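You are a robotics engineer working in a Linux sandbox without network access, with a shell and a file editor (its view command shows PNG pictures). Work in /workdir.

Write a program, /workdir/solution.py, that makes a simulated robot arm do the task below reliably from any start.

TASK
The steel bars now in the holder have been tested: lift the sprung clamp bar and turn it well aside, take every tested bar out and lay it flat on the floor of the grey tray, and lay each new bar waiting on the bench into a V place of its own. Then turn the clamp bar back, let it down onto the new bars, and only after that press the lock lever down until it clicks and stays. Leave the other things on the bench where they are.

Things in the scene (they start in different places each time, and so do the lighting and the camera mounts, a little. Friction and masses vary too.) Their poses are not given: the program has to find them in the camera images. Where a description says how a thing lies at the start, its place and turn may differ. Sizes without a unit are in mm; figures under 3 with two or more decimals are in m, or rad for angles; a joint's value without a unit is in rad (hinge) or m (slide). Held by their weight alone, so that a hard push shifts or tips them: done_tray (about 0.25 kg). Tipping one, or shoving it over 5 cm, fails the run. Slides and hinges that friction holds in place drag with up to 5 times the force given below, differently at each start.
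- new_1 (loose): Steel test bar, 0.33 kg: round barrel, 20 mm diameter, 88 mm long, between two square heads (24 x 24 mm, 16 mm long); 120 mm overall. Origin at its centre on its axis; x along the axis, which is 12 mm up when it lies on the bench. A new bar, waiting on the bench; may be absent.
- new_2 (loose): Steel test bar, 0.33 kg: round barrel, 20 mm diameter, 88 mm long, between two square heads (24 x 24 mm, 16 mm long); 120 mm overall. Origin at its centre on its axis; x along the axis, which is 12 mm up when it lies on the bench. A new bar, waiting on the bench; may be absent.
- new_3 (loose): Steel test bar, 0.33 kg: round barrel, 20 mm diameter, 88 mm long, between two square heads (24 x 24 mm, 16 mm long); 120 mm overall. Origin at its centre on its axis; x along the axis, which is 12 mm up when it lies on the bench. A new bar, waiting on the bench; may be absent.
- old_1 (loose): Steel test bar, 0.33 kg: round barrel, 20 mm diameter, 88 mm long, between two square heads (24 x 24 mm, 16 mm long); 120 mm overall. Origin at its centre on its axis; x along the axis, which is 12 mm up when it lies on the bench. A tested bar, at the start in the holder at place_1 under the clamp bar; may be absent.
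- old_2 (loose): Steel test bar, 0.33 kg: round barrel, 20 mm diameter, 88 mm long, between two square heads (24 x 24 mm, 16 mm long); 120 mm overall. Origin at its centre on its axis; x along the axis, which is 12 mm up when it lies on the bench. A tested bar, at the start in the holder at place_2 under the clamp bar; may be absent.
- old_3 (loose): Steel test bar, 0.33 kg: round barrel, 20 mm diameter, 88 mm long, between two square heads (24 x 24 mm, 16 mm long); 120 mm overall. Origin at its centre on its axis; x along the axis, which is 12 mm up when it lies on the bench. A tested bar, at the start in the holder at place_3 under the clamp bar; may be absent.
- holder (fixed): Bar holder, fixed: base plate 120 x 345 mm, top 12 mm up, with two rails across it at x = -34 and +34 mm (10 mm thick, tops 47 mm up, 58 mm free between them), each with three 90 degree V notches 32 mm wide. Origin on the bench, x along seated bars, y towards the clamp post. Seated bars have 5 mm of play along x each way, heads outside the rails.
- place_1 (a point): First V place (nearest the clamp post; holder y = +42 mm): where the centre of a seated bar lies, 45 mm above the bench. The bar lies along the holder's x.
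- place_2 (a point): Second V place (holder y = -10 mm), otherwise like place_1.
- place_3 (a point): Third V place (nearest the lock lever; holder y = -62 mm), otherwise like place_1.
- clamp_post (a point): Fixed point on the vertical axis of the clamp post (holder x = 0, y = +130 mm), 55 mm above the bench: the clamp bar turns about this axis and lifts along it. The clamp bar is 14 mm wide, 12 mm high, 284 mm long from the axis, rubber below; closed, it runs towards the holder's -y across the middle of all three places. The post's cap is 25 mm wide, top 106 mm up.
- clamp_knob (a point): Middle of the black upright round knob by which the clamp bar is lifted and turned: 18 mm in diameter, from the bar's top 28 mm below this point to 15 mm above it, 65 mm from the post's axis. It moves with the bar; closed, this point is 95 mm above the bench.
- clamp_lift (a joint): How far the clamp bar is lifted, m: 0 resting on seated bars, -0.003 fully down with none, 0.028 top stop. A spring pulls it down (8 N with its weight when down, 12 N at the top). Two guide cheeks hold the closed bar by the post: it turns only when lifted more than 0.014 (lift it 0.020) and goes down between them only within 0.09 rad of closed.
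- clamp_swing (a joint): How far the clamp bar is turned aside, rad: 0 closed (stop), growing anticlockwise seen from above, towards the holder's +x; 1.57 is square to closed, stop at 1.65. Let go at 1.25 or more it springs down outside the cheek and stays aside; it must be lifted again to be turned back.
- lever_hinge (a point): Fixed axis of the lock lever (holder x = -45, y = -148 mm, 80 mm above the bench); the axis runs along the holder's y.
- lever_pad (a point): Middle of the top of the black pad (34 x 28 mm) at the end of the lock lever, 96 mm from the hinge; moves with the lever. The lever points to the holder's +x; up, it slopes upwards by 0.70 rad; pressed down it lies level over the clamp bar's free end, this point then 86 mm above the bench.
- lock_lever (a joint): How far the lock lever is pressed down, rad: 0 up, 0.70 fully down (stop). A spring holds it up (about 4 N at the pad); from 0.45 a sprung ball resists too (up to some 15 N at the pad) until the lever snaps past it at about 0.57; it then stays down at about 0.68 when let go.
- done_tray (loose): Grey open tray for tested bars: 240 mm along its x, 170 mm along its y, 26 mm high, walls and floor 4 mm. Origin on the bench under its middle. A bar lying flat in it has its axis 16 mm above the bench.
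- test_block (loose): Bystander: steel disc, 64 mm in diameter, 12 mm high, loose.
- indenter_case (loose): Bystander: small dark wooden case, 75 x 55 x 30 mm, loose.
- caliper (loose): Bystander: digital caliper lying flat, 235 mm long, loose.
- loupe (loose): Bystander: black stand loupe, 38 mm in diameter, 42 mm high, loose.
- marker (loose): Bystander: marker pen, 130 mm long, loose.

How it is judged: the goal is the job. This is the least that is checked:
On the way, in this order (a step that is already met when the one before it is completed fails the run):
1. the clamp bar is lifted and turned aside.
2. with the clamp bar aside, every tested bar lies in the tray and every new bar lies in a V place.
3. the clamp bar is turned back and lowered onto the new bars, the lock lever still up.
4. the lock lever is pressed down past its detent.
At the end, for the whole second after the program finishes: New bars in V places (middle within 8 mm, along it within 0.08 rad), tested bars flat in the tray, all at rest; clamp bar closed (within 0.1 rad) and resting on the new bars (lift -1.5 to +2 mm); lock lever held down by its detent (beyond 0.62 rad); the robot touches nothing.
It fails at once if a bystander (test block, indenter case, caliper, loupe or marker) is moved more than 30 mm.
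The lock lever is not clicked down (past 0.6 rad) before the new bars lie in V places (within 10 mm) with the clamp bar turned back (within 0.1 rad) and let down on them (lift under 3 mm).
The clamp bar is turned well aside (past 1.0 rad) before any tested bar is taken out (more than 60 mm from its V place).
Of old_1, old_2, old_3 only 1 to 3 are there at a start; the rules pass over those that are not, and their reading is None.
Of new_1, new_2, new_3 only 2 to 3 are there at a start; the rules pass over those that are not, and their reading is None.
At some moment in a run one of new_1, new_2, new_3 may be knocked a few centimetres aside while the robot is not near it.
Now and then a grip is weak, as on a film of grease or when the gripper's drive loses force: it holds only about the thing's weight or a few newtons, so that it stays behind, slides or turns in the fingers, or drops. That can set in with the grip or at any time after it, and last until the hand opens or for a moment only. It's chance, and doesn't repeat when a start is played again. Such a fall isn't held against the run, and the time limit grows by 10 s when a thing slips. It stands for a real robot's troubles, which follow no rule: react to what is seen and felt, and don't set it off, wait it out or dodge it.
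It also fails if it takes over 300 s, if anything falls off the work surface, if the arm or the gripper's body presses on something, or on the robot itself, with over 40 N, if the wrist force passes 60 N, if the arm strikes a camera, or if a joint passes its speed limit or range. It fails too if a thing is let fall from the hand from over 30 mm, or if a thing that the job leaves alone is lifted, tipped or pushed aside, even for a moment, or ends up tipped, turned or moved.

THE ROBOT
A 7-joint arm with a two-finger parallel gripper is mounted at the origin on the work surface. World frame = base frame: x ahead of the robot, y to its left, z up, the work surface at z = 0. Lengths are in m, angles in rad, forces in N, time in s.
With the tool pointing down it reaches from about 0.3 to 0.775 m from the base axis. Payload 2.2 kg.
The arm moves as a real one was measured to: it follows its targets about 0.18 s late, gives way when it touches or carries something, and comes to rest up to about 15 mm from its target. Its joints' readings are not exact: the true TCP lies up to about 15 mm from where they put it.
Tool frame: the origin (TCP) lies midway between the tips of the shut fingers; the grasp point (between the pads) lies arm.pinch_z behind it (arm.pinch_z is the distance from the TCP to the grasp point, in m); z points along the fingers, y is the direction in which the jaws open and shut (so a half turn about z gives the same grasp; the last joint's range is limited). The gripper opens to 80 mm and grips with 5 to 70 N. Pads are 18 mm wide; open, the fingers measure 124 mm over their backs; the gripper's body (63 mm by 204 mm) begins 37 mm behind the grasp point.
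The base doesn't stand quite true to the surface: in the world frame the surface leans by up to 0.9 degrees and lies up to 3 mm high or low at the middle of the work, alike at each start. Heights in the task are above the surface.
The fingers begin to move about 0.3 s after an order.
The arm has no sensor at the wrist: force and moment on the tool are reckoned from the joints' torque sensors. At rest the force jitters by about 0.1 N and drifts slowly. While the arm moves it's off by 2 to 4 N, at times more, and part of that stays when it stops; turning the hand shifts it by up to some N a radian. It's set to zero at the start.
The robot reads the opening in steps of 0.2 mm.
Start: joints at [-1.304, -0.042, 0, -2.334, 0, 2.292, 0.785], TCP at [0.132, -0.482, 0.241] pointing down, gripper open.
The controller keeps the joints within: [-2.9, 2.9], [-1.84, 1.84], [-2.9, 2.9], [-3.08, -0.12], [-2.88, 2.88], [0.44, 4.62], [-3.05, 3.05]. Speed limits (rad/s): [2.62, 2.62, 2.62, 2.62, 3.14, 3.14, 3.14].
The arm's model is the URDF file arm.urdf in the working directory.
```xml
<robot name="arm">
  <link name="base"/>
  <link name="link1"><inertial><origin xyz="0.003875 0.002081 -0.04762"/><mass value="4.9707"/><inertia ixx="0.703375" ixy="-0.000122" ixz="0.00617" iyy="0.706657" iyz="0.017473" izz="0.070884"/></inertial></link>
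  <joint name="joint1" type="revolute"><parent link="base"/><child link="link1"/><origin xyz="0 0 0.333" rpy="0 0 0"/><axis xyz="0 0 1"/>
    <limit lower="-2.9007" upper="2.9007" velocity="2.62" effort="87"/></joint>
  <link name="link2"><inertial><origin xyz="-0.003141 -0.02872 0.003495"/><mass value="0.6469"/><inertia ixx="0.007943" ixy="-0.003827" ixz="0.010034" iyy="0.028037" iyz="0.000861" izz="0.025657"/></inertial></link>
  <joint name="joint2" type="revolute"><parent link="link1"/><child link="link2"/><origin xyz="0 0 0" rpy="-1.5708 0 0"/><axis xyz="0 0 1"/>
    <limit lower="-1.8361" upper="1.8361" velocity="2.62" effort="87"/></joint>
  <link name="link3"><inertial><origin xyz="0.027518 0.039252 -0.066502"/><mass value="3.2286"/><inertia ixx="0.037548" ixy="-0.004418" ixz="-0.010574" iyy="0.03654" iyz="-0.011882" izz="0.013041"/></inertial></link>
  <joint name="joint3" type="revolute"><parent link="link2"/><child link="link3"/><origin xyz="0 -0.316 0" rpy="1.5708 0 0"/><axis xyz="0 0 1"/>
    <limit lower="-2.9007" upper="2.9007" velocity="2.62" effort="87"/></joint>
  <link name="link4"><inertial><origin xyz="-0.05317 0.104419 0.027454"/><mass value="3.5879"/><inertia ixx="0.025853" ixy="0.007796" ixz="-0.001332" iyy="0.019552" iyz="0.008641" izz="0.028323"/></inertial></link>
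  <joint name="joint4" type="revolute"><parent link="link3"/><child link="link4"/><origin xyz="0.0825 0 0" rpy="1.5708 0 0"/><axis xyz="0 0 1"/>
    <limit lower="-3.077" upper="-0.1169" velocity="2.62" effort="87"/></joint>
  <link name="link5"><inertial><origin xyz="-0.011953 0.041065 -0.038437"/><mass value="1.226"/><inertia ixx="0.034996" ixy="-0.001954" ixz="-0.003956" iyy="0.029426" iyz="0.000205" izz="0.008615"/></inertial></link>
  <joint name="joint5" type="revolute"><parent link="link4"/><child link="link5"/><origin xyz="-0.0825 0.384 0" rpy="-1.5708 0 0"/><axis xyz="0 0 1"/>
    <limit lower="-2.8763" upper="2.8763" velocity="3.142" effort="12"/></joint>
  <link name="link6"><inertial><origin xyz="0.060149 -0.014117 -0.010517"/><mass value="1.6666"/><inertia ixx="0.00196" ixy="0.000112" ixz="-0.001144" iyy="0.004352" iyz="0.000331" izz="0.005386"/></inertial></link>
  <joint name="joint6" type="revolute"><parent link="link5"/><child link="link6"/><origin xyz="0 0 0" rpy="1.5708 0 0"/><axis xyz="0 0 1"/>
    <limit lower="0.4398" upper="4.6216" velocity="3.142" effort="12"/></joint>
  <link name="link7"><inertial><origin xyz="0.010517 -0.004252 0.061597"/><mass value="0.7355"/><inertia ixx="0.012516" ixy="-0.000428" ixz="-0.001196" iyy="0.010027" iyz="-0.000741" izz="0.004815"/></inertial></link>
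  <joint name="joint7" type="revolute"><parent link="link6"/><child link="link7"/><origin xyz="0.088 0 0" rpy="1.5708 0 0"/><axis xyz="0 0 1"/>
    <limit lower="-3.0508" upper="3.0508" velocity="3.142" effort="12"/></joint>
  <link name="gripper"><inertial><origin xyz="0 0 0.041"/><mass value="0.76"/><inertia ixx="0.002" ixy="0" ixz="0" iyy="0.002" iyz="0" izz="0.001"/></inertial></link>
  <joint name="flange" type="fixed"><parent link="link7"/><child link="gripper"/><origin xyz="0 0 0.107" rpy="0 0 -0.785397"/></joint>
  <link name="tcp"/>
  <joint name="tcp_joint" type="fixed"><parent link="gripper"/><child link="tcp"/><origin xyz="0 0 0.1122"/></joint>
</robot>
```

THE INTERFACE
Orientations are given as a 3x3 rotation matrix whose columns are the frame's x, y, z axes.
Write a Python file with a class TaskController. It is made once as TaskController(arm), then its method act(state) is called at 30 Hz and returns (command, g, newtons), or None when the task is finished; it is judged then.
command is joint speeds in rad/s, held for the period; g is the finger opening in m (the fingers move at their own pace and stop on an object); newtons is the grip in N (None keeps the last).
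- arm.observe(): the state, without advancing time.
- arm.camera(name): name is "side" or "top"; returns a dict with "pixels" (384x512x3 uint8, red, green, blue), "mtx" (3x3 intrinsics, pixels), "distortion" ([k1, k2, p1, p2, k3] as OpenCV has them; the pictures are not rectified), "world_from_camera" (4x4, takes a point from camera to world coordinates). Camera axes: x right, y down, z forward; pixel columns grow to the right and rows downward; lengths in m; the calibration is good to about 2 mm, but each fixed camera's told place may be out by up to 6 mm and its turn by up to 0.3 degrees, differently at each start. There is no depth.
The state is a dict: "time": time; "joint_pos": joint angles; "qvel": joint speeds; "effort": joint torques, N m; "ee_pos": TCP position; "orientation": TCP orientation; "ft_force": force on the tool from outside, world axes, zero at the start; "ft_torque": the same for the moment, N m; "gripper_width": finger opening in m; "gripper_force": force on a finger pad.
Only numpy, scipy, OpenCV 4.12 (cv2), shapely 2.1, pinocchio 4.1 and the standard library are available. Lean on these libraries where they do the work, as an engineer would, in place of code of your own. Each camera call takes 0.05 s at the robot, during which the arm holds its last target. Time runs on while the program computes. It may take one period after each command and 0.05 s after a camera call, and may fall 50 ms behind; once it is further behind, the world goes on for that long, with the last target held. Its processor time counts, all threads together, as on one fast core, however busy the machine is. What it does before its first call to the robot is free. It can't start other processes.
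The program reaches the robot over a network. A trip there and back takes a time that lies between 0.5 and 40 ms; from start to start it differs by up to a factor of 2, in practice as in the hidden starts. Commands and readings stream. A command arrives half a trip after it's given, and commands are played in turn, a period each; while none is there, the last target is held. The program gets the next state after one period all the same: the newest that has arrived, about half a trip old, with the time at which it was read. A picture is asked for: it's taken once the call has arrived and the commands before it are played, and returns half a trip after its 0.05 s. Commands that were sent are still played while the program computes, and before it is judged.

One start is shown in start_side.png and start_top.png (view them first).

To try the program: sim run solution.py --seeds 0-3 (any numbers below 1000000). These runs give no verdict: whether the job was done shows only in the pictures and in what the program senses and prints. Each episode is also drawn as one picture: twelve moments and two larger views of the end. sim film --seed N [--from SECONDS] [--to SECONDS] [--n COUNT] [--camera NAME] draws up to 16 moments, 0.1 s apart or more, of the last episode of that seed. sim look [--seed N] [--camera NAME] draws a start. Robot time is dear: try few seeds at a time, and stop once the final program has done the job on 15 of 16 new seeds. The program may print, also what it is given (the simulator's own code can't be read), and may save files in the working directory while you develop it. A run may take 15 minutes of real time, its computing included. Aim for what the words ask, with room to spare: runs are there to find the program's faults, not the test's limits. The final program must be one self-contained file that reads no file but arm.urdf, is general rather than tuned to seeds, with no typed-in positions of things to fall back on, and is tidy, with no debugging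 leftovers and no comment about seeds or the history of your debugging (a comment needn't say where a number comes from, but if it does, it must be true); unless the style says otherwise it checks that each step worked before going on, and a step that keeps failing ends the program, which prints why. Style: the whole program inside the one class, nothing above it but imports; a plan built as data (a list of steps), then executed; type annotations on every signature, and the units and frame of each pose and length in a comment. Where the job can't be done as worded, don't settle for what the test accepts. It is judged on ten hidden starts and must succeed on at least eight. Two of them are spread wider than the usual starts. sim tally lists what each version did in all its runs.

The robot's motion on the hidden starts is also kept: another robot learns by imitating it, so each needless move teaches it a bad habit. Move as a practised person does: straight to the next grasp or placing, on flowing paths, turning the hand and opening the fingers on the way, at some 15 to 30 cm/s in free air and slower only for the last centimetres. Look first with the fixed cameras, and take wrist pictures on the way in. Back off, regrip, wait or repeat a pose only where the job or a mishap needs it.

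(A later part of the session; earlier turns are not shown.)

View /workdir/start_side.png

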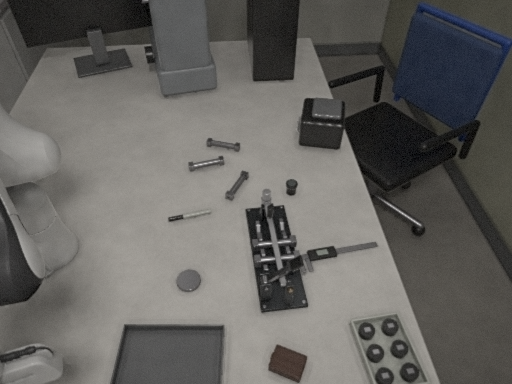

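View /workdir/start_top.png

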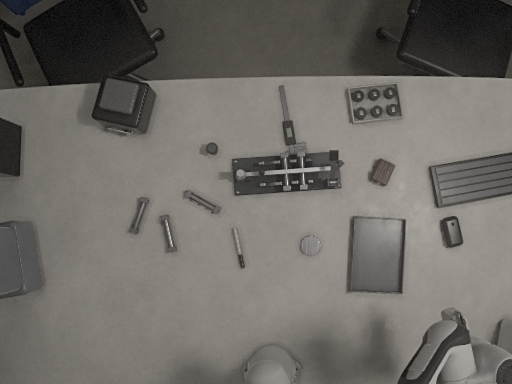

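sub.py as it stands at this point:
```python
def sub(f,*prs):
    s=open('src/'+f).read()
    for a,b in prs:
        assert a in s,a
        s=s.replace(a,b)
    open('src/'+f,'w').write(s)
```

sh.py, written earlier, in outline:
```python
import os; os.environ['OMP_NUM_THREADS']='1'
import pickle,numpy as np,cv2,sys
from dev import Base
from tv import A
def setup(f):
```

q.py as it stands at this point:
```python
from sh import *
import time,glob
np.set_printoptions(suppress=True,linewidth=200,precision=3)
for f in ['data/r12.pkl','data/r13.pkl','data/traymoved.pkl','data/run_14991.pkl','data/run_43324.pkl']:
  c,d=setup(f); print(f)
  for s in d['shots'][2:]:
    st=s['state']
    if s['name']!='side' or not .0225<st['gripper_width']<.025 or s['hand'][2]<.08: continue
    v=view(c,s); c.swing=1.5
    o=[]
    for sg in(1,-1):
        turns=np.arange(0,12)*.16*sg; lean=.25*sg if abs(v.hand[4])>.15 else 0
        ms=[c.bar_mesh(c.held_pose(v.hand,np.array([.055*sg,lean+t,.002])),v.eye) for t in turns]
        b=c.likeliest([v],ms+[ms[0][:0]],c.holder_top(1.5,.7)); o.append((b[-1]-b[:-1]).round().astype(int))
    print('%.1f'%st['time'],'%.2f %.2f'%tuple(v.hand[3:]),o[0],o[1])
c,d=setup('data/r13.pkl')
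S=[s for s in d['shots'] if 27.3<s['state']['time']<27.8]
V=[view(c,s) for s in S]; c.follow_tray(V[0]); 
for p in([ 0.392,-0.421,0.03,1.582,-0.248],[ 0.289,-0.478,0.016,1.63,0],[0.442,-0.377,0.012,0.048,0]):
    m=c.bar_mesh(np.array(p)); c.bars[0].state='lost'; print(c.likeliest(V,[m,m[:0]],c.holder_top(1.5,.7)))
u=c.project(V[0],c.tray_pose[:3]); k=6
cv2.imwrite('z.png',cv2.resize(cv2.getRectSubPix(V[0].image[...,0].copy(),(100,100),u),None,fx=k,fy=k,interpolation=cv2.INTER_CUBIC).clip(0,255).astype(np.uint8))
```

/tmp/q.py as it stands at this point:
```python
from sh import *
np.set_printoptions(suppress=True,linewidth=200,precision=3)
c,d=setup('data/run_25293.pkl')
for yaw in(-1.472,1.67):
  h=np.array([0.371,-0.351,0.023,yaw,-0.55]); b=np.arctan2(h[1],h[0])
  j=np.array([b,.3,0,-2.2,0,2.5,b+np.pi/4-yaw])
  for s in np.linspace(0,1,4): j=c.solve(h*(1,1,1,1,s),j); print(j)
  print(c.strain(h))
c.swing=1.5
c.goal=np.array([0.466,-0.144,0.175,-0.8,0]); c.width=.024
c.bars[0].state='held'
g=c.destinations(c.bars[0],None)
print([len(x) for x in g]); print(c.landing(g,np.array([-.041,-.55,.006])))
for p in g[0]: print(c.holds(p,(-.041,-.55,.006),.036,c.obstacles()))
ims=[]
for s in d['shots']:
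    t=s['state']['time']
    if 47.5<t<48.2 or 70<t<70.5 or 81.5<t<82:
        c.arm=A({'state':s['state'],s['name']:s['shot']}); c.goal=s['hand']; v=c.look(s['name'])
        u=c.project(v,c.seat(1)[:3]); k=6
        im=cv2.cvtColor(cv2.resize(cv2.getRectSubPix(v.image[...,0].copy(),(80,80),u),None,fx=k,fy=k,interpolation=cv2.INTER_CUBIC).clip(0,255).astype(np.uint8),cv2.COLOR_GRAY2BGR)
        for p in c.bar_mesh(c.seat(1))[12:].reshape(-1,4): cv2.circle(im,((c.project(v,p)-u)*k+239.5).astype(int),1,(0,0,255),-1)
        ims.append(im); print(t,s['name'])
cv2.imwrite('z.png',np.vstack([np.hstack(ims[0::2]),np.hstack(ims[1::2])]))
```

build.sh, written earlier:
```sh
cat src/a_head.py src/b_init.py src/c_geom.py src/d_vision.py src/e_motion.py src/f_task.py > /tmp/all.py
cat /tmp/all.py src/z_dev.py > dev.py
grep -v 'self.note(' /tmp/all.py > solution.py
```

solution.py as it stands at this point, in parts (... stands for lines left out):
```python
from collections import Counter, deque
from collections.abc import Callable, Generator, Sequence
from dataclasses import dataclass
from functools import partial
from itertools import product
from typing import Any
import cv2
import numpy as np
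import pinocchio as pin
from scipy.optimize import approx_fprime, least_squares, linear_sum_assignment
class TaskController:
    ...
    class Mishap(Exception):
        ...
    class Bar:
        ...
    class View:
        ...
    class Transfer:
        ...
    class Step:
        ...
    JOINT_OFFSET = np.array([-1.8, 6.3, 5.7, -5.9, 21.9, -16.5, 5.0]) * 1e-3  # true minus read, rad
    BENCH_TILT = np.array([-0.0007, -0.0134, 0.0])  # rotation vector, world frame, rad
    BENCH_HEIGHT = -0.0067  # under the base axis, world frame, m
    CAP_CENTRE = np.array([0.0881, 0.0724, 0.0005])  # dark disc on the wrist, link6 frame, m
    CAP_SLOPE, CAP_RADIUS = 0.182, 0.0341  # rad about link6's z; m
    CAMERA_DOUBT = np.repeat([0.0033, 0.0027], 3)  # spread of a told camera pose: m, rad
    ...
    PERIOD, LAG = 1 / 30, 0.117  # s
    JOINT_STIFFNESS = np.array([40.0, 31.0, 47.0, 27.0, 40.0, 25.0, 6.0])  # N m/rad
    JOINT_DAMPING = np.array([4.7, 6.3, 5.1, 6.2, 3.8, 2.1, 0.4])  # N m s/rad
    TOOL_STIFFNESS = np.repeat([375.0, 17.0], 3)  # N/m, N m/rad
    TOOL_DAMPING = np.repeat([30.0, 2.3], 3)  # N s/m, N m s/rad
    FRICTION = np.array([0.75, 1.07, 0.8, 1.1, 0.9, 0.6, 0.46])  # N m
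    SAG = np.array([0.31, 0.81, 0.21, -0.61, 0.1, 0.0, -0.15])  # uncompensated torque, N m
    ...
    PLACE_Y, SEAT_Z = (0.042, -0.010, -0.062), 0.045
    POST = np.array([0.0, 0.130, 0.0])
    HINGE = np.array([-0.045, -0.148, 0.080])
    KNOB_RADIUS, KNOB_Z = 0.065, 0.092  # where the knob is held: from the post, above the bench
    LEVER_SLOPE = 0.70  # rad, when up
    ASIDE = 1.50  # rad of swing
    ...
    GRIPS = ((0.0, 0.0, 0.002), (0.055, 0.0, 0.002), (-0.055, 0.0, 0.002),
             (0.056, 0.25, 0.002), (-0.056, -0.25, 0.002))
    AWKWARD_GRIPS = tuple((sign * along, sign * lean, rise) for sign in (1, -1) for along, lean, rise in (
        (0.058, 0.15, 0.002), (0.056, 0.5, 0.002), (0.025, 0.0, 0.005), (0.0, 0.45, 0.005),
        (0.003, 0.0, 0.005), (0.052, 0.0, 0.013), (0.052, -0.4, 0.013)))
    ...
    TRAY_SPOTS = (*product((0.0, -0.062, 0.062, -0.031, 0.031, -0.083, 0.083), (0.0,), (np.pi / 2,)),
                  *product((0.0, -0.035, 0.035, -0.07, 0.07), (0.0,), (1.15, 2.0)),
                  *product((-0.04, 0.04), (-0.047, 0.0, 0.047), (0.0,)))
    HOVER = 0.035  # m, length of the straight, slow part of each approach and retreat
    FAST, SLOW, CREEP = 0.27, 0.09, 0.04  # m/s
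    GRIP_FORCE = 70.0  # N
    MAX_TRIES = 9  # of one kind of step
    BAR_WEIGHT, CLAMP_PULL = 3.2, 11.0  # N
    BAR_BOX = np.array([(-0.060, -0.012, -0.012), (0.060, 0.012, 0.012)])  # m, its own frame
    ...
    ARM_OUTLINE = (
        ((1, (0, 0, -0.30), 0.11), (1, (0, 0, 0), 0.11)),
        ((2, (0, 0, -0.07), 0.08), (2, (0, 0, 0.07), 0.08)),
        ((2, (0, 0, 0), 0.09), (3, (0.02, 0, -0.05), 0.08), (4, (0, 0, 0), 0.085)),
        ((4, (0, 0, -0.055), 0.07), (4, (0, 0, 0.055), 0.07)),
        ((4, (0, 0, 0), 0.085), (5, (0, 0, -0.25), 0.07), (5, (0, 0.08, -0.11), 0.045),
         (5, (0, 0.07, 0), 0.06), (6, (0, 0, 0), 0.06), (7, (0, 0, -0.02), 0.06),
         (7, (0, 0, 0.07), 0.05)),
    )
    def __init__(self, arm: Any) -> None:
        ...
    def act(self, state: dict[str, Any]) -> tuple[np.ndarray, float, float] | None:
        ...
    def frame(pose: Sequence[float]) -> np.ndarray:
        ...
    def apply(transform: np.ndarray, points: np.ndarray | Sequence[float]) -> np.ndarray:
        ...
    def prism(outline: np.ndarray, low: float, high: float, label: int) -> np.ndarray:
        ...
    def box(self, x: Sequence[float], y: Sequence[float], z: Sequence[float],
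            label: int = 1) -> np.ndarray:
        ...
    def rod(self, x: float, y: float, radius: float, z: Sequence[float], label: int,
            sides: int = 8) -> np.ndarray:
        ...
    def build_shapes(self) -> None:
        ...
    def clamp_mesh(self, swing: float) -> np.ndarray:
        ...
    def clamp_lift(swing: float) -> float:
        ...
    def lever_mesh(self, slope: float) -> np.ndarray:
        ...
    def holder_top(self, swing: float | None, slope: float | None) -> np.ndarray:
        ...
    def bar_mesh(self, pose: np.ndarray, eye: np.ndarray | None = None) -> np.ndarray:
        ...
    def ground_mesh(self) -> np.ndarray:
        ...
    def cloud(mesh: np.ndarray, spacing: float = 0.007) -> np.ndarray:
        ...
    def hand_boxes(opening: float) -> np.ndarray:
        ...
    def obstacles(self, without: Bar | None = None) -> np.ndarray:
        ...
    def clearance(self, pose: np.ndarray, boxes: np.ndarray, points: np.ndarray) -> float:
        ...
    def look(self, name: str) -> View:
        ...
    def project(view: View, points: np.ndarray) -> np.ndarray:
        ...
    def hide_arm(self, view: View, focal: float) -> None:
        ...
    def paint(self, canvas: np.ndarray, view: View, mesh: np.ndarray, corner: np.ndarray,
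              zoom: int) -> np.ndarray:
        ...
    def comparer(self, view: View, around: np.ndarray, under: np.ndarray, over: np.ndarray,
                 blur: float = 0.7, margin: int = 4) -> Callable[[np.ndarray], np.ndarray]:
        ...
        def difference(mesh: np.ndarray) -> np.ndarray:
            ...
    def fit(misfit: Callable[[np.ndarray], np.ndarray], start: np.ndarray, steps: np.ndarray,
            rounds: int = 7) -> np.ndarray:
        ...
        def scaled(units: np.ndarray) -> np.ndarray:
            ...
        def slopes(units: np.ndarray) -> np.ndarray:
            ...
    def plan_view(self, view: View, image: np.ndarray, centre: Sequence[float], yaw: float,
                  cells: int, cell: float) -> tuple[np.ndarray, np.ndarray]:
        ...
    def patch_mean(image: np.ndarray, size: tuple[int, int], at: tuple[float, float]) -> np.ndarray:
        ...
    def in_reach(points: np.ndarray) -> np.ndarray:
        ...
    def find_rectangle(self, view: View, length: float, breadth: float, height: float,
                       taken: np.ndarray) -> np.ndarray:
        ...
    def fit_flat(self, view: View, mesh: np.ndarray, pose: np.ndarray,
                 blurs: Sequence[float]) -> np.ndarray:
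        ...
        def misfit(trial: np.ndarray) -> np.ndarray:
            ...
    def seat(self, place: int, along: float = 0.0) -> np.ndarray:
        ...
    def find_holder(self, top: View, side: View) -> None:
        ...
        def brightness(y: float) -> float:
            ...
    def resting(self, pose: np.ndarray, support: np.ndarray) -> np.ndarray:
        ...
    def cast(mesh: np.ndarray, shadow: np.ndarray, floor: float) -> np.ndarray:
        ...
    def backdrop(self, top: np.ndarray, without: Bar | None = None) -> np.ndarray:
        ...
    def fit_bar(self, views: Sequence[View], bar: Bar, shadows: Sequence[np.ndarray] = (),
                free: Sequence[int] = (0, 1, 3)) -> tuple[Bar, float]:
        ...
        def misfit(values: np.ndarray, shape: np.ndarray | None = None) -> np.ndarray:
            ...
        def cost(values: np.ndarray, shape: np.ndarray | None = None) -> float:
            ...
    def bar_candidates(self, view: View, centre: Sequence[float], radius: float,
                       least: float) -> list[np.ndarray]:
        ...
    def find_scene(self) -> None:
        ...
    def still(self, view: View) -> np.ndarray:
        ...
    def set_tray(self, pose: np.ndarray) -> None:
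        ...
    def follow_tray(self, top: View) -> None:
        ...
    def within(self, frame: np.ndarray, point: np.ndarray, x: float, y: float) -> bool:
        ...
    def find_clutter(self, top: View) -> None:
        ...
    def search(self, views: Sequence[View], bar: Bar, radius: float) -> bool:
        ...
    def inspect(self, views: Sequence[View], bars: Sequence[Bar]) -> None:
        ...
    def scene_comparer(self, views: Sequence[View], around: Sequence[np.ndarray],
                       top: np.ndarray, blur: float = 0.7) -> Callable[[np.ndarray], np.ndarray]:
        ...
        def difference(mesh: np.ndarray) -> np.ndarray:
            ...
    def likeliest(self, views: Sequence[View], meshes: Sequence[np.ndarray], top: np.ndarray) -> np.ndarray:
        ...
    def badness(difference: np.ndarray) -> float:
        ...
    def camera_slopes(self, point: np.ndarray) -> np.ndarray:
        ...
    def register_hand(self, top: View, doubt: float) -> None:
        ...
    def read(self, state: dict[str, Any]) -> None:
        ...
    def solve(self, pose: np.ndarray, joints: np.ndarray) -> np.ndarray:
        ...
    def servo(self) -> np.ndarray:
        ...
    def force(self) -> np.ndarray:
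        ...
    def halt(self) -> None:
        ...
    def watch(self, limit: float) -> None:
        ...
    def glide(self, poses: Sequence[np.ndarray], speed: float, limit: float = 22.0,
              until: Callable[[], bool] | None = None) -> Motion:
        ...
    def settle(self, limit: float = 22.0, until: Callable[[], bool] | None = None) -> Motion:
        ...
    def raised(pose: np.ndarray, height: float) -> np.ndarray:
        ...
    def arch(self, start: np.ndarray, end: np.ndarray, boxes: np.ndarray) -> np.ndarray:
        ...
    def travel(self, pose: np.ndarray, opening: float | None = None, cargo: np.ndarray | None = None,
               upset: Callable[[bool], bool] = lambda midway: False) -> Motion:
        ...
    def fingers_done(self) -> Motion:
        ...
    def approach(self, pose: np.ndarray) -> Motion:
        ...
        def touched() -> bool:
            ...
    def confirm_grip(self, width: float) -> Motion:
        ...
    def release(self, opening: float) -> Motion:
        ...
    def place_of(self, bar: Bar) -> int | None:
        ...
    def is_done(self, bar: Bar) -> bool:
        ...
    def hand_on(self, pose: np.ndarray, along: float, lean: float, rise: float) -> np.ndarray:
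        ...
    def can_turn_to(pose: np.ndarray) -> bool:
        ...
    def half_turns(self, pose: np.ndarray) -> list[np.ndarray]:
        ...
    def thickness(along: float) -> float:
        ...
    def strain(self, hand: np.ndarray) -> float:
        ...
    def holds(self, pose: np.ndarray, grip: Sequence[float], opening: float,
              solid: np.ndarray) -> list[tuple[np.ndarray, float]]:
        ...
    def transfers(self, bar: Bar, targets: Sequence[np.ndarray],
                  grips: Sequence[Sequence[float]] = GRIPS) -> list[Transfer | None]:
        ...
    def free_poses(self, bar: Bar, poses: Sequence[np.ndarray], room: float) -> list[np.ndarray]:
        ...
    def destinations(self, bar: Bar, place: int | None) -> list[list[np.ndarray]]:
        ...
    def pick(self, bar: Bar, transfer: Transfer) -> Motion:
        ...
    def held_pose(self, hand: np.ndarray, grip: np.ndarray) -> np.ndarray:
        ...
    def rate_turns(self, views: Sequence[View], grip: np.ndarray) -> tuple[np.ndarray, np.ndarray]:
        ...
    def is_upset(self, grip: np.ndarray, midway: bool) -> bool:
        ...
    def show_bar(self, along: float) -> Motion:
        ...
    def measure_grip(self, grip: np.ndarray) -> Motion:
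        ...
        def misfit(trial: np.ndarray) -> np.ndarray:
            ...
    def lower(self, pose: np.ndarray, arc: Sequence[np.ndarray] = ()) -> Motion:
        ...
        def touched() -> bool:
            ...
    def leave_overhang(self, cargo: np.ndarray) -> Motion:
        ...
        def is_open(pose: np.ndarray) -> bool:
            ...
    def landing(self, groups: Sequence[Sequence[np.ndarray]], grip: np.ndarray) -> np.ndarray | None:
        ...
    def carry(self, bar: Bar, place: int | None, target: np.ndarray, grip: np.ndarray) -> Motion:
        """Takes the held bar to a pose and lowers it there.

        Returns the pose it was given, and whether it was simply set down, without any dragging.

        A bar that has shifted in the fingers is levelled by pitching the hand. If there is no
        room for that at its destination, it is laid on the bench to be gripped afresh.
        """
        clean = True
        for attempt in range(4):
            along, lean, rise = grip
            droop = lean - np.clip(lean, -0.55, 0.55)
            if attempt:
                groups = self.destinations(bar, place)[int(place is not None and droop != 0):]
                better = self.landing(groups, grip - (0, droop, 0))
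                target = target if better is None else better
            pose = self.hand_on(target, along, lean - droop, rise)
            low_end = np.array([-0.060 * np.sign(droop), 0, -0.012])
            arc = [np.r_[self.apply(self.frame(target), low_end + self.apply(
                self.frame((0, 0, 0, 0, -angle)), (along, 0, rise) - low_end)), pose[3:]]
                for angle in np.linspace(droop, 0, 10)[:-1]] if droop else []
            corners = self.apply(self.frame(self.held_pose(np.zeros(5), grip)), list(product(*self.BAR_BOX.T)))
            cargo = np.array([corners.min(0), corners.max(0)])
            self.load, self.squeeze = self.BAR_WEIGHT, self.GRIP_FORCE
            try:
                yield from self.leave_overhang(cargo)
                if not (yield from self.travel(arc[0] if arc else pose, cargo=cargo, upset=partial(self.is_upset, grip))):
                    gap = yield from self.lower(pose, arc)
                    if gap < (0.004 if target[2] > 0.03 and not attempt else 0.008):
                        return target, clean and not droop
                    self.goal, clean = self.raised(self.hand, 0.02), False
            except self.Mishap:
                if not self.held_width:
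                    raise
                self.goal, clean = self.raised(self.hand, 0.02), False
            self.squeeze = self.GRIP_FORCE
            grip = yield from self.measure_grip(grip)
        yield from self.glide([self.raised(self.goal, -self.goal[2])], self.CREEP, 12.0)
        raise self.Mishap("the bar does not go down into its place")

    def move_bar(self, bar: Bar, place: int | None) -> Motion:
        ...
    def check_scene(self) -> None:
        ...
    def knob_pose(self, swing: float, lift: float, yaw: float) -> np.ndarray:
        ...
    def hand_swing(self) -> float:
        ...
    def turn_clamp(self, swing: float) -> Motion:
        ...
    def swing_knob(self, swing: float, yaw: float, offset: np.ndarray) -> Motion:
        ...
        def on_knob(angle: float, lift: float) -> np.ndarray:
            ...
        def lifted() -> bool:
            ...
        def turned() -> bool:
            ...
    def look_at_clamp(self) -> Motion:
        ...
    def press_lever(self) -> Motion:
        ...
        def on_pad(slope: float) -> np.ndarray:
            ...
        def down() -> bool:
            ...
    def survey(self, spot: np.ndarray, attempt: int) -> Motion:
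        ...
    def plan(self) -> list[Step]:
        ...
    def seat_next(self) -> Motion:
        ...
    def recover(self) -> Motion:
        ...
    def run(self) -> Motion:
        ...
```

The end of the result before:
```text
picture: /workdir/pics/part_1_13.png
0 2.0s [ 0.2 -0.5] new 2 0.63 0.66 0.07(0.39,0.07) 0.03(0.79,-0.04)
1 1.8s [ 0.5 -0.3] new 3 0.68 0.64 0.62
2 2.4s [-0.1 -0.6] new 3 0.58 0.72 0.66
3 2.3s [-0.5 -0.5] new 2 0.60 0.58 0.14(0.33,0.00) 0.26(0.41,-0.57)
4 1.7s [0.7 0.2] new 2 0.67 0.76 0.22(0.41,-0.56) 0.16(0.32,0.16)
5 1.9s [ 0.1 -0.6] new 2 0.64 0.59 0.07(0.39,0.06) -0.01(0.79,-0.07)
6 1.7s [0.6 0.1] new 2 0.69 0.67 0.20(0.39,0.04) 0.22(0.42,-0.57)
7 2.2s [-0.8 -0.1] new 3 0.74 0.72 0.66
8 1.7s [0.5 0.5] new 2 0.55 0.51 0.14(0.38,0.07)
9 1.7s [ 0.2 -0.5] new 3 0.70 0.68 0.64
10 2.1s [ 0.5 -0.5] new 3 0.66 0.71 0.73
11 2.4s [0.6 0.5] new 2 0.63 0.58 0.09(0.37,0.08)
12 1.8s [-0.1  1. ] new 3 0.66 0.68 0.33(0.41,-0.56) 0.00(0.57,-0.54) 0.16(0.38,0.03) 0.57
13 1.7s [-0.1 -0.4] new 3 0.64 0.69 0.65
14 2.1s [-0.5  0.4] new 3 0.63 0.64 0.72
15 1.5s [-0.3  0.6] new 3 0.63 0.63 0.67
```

```bash
cd /workdir && rm inject.txt && python - <<'E'
from sub import sub
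sub('f_task.py',("""            pose = self.hand_on(target, along, lean - droop, rise)
            low_end""","""            if attempt and target[2] < 0.03:
                rise = max(rise, 0.004)  # or the fingertips would reach the floor first
            pose = self.hand_on(target, along, lean - droop, rise)
            low_end"""))
E
sh build.sh; awk 'length>110{print FILENAME":"FNR": "length}' solution.py | wc -l;  awk 'length>110' solution.py; python -m pyflakes solution.py 2>&1 | head; python -m black --version; wc -l solution.py; sim run dev.py --seeds 20-23 | cut -c1-170
```

```text
11
        fingers = [[(-0.0095, side * w + min(side * back, 0), low), (0.0095, side * w + max(side * back, 0), high)]
                   for back, low, high in ((0.012, -0.009, 0.009), (0.017, 0.009, 0.018), (0.023, 0.018, 0.037))]
            along = self.apply(np.linalg.inv(self.holder), self.fit_bar(views[:1], bar, free=(0,))[0].pose[:3])[0]
        holder = np.vstack([self.apply(self.holder, np.vstack([self.base_shape, self.holder_top(0.0, self.lever)])),
        meshes = [self.bar_mesh(self.held_pose(views[0].hand, grip + (0, turn, 0)), views[0].eye) for turn in turns]
            corners = self.apply(self.frame(self.held_pose(np.zeros(5), grip)), list(product(*self.BAR_BOX.T)))
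                if not (yield from self.travel(arc[0] if arc else pose, cargo=cargo, upset=partial(self.is_upset, grip))):
        yaws = [twin[3] - middle for twin in self.half_turns(self.knob_pose(middle, 0, self.holder_yaw + np.pi / 2))
            self.swing = float(angles[self.likeliest(views, meshes, self.holder_top(None, self.lever)).argmin()])
        yield from self.glide([on_pad(0.12), on_pad(0.0), self.raised(on_pad(0.0), -0.035)], self.CREEP, 30.0, down)
        self.goal = self.raised(self.goal, max(0.0, low - self.goal[2]) if empty else self.HOVER * (spot[2] < 0.15))
1580 solution.py
seed 20: ran (62.9 s, 3.99 s of it while the program computed)
  peaks (forces smoothed over 0.04 s; joint_speed as a share of its limit): {'wrist_N': 24.44, 'joint_speed': 0.41}
  printed:
    5.0 cap [0.585 0.069 0.409] [0.3 3.2] [0.3 3.2]
    9.2 transfer [0.587 0.047 0.045] [ 0.486 -0.355  0.016] (-0.055, 0.0, 0.002) 4.9
    12.9 turn side [-0.05 -0.    0.  ] [0.] [  0  -1   1   3 -30  -9   0   0   0   0   0   0   0]
    13.0 turn top [-0.05 -0.    0.  ] [367.] [  0   0   0   0   2  -3   7  33  74 155 260 339 367]
    15.4 cap [ 0.477 -0.404  0.302] [0.3 6.4] [-0.4  2.3]
    15.4 transfer [ 0.596 -0.005  0.045] [ 0.425 -0.343  0.016] (0.0, 0.0, 0.002) 2.1
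    22.9 transfer [ 0.601 -0.056  0.045] [ 0.547 -0.367  0.016] (0.056, 0.25, 0.002) 5.7
    30.4 transfer [0.641 0.255 0.012] [ 0.594 -0.005  0.045] (0.0, 0.0, 0.002) 2.2
    34.97 WEAK 52
    At 35.3 s, trying to seat a new bar: it slipped out of the fingers.
    35.27 weak ends 0
    36.0 stayed 0.3189000238504832 [ 4.4  0.4  0.  15.6  0. ]
    39.2 search [0.641 0.257 0.012 0.785 0.   ] [0.641 0.254 0.012 0.734 0.   ] 0.65
    39.2 transfer [0.641 0.254 0.012] [ 0.594 -0.005  0.045] (0.0, 0.0, 0.002) 1.8
    46.6 transfer [0.471 0.205 0.012] [0.587 0.047 0.045] (-0.055, 0.0, 0.002) 3.8
    Done: the new bars are clamped and locked, the tested ones lie in the tray.
    run_61321
seed 21: ran (41.4 s, 1.85 s of it while the program computed)
  peaks (forces smoothed over 0.04 s; joint_speed as a share of its limit): {'wrist_N': 24.64, 'joint_speed': 0.42}
  printed:
    4.3 cap [0.512 0.068 0.411] [-4.2 -5.6] [-4.2 -5.6]
    8.3 down 1.487 [-2.3 -0.8  0.2 -4.   4.9] [-7.1 -1.6  2.1]
    8.5 transfer [0.509 0.046 0.045] [ 0.487 -0.399  0.016] (-0.055, 0.0, 0.002) 4.7
    14.8 transfer [0.586 0.35  0.012] [ 0.5   -0.006  0.045] (0.0, 0.0, 0.002) 3.4
    23.9 transfer [0.395 0.43  0.012] [0.508 0.046 0.045] (0.055, 0.0, 0.002) 3.9
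    32.9 inspect 2 False placed [ 0.508  0.046  0.045  3.003 -0.   ] [-2.5  0.   1.6  0.  -2. ] 0.31
    Done: the new bars are clamped and locked, the tested ones lie in the tray.
    run_43900
seed 22: ran (46.03 s, 2.52 s of it while the program computed)
  peaks (forces smoothed over 0.04 s; joint_speed as a share of its limit): {'wrist_N': 24.3, 'joint_speed': 0.44}
  printed:
    4.8 cap [0.618 0.117 0.41 ] [1.8 1.8] [1.8 1.8]
    9.0 transfer [0.619 0.042 0.045] [ 0.541 -0.256  0.016] (0.0, 0.0, 0.002) 1.6
    14.9 transfer [0.561 0.331 0.012] [0.621 0.042 0.045] (0.0, 0.0, 0.002) 1.5
    19.2 inspect 2 False seen [0.435 0.242 0.012 0.344 0.   ] [1.4 1.5 0.  4.5 0. ] 0.2
    22.6 transfer [0.435 0.242 0.012] [0.618 0.094 0.045] (-0.055, 0.0, 0.002) 3.9
    28.6 transfer [0.419 0.363 0.012] [ 0.624 -0.01   0.045] (0.056, 0.25, 0.002) 4.1
    37.4 inspect 2 False placed [ 0.624 -0.01   0.045  0.057  0.   ] [-2.7  0.   1.   0.   9. ] 0.46
    Done: the new bars are clamped and locked, the tested ones lie in the tray.
    run_75436
seed 23: ran (133.03 s, 16.01 s of it while the program computed)
  peaks (forces smoothed over 0.04 s; joint_speed as a share of its limit): {'wrist_N': 22.0, 'joint_speed': 0.49}
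  printed:
    5.0 cap [ 0.629 -0.019  0.409] [0.6 3.4] [0.6 3.4]
    9.2 transfer [ 0.624 -0.041  0.045] [ 0.734 -0.29   0.016] (-0.055, 0.0, 0.002) 7.2
    11.68 WEAK 32
    At 12.1 s, trying to lay a tested bar in the tray: it slipped out of the fingers.
    12.08 weak ends 0
    12.8 stayed 0.4652926396522164 [ -0.8   1.    0.  -17.1   0. ]
    15.5 search [ 0.628 -0.043  0.012  3.011  0.   ] [ 0.623 -0.042  0.046  2.975  0.005] 0.51
    15.5 transfer [ 0.623 -0.042  0.046] [ 0.734 -0.29   0.016] (-0.055, 0.0, 0.002) 7.3
    23.6 lower True [ 4.  -0.7 27.2 -0.9 -5.8] [-7.5  5.5 12. ] -2.8
    23.57 WEAK 15
    23.61 weak ends 70
    26.4 tray [ -8.4 -12.1   0.  -80.    0. ]
    26.4 measured [-0.056 -0.032  0.002]
    29.9 lower True [ 5.  -2.5 25.7 -1.3 -9.9] [-6.7  4.9 11.6] -4.0
    29.85 WEAK 15
    29.88 weak ends 70
    32.7 tray [ -9.5   3.3   0.  -86.9   0. ]
    32.7 measured [-0.056 -0.059  0.003]
    36.0 lower True [ 5.  -3.1 25.5 -1.7 -9.8] [-8.2  4.  11.3] -3.7
    36.04 WEAK 15
    36.08 weak ends 70
    38.9 measured [-0.056 -0.108  0.003]
    43.7 tray [-0.3  3.5  0.  -5.4  0. ]
    43.7 measured [-0.056 -0.108  0.003]
    At 50.7 s, trying to lay a tested bar in the tray: the hand met something.
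    55.2 tray [-39.3  45.2   0.   54.5   0. ]
    55.2 inspect 2 False seen [0.556 0.368 0.012 2.781 0.   ] [  0.   -4.8   0.  109.7   0. ] 0.02
    55.2 search [0.518 0.314 0.012 2.88  0.   ] [0.519 0.312 0.012 2.787 0.   ] 0.65
    55.2 search [ 0.588 -0.202  0.012  1.309  0.   ] [ 0.582 -0.207  0.036  0.844 -0.331] 0.25
    55.2 search [ 0.719 -0.284  0.012  2.88   0.   ] [ 0.696 -0.299  0.034  3.191  0.149] 0.32
    55.2 search [ 0.693 -0.288  0.012  0.131  0.   ] [ 0.697 -0.304  0.033  0.028 -0.101] 0.23
    55.2 search [ 0.667 -0.034  0.012  1.309  0.   ] [ 0.634 -0.029  0.061  1.384  0.155] 0.36
    55.2 search [ 0.588 -0.202  0.012  1.309  0.   ] [ 0.582 -0.207  0.036  0.844 -0.331] 0.25
    55.2 search [ 0.719 -0.284  0.012  2.88   0.   ] [ 0.696 -0.299  0.034  3.191  0.149] 0.32
    55.2 transfer [ 0.634 -0.029  0.061] [ 0.667 -0.223  0.016] (0.055, 0.0, 0.002) 4.5
    At 60.2 s, trying to lay a tested bar in the tray: the fingers closed to 3 mm.
    60.9 stayed 0.14364994596827493 [-1.2  0.3  0.  -2.4  0. ]
    64.4 tray [-10.8   0.2   0.   56.6   0. ]
    64.4 search [ 0.692 -0.043  0.012  1.571  0.   ] [ 0.715 -0.055  0.033  1.595  0.354] 0.25
    64.4 search [ 0.692 -0.043  0.012  1.571  0.   ] [ 0.715 -0.055  0.033  1.595  0.354] 0.25
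    64.4 search [ 0.719 -0.284  0.012  2.88   0.   ] [ 0.697 -0.294  0.029  3.22   0.154] 0.31
    At 64.4 s, trying to find a bar again: a bar is not to be found.
    71.0 search [ 0.668 -0.034  0.012  1.309  0.   ] [ 0.633 -0.031  0.062  1.379  0.193] 0.37
    71.0 search [ 0.624 -0.047  0.012  1.309  0.   ] [ 0.634 -0.038  0.051  1.32   0.441] 0.37
    71.0 search [ 0.686 -0.051  0.012  1.702  0.   ] [ 0.713 -0.056  0.032  1.61   0.355] 0.23
    71.0 transfer [ 0.634 -0.038  0.051] [ 0.658 -0.223  0.016] (0.056, 0.25, 0.002) 10.9
    At 75.8 s, trying to lay a tested bar in the tray: the fingers closed to 3 mm.
    76.6 stayed nan [0. 0. 0. 0. 0.]
    80.4 tray [-9.5 -1.9  0.  57.9  0. ]
    80.4 search [ 0.663 -0.035  0.012  1.44   0.   ] [ 0.639 -0.02   0.042  1.414  0.291] 0.34
    80.4 search [ 0.686 -0.054  0.012  1.702  0.   ] [ 0.709 -0.054  0.034  1.676  0.318] 0.24
    80.4 search [ 0.622 -0.044  0.012  1.44   0.   ] [ 0.634 -0.038  0.053  1.326  0.428] 0.37
    80.4 transfer [ 0.634 -0.038  0.053] [ 0.651 -0.225  0.016] (0.056, 0.25, 0.002) 12.7
    At 85.9 s, trying to lay a tested bar in the tray: the fingers closed to 2 mm.
    86.6 stayed nan [0. 0. 0. 0. 0.]
    90.4 tray [ 14.9  -1.7   0.  170.6   0. ]
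    90.4 search [ 0.666 -0.038  0.012  1.309  0.   ] [ 0.634 -0.029  0.059  1.382  0.194] 0.37
    90.4 search [ 0.624 -0.046  0.012  1.309  0.   ] [ 0.634 -0.038  0.052  1.323  0.457] 0.37
    90.4 transfer [ 0.634 -0.038  0.052] [ 0.672 -0.228  0.016] (-0.055, 0.0, 0.002) 7.4
    At 97.3 s, trying to lay a tested bar in the tray: the fingers closed to 2 mm.
    98.0 stayed nan [0. 0. 0. 0. 0.]
    102.2 tray [-7.9 -2.9  0.  -4.2  0. ]
    102.2 search [ 0.665 -0.033  0.012  1.309  0.   ] [ 0.64  -0.027  0.037  1.497  0.034] 0.31
    102.2 search [ 0.625 -0.044  0.012  1.309  0.   ] [ 0.634 -0.039  0.051  1.327  0.465] 0.38
    102.2 search [ 0.686 -0.051  0.012  1.702  0.   ] [ 0.699 -0.046  0.018  1.463  0.106] 0.22
    102.2 transfer [ 0.634 -0.039  0.051] [ 0.664 -0.231  0.016] (-0.055, 0.0, 0.002) 4.6
    At 108.4 s, trying to lay a tested bar in the tray: the fingers closed to 2 mm.
    109.1 stayed nan [0. 0. 0. 0. 0.]
    113.4 tray [18.  -1.9  0.  20.   0. ]
    113.4 search [ 0.667 -0.034  0.012  1.309  0.   ] [ 0.634 -0.03   0.058  1.385  0.231] 0.38
    113.4 search [ 0.741 -0.105  0.012  0.131  0.   ] [ 0.733 -0.126  0.041 -0.057  0.484] 0.21
    113.4 search [ 0.624 -0.047  0.012  1.309  0.   ] [ 0.634 -0.039  0.051  1.318  0.464] 0.38
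    113.4 transfer [ 0.634 -0.039  0.051] [ 0.693 -0.258  0.016] (0.0, 0.0, 0.002) 8.2
    At 119.5 s, trying to lay a tested bar in the tray: the fingers closed to 3 mm.
    120.2 stayed 0.26445752006297363 [  0.7   0.4   0.  -19.2   0. ]
    124.7 tray [-14.6   2.3   0.   28.1   0. ]
    124.7 search [ 0.668 -0.034  0.012  1.309  0.   ] [ 0.634 -0.029  0.06   1.383  0.189] 0.36
    124.7 search [ 0.625 -0.044  0.012  1.309  0.   ] [ 0.634 -0.038  0.053  1.317  0.454] 0.37
    124.7 transfer [ 0.634 -0.038  0.053] [ 0.669 -0.23   0.016] (-0.055, 0.0, 0.002) 5.2
    At 130.8 s, trying to lay a tested bar in the tray: the fingers closed to 2 mm.
    131.5 stayed nan [0. 0. 0. 0. 0.]
    Stopped: cannot find a bar again: the fingers closed to 2 mm.
    run_44875
seed 20 drawn, picture: /workdir/pics/film_60_20.png
seed 21 drawn, picture: /workdir/pics/film_60_21.png
seed 22 drawn, picture: /workdir/pics/film_60_22.png
seed 23 drawn, picture: /workdir/pics/film_60_23.png
4 run
python3.13: No module named black
```

View /workdir/pics/film_60_23.png

```bash
cd /workdir && cp data/run_44875.pkl data/r23.pkl; cat > q.py <<'E'
from sh import *
c,d=setup('data/r23.pkl'); v=view(c,d['shots'][0]); print(c.tray_pose)
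k=3
im=cv2.cvtColor(cv2.resize(v.image[...,0],None,fx=k,fy=k,interpolation=cv2.INTER_CUBIC).clip(0,255).astype(np.uint8),cv2.COLOR_GRAY2BGR)
for p in c.apply(c.tray,c.tray_shape).reshape(-1,4): cv2.circle(im,(c.project(v,p)*k+1).astype(int),2,(0,0,255),-1)
cv2.imwrite('z.png',im)
E
python q.py
```

View /workdir/z.png

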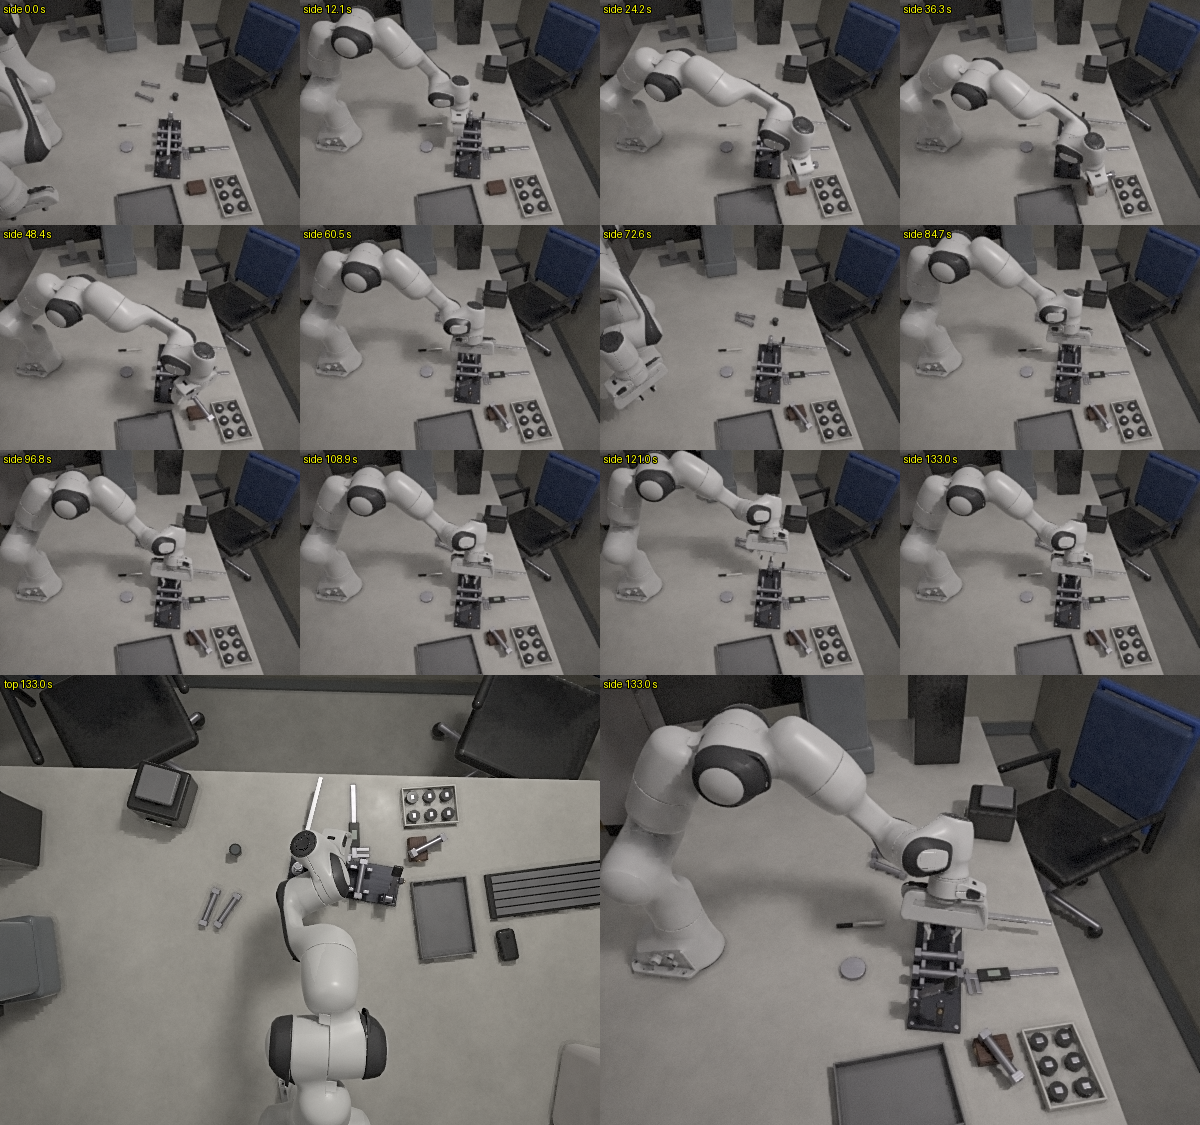

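```text
[ 0.72208773 -0.2288546   0.         -1.37470163  0.        ]
```

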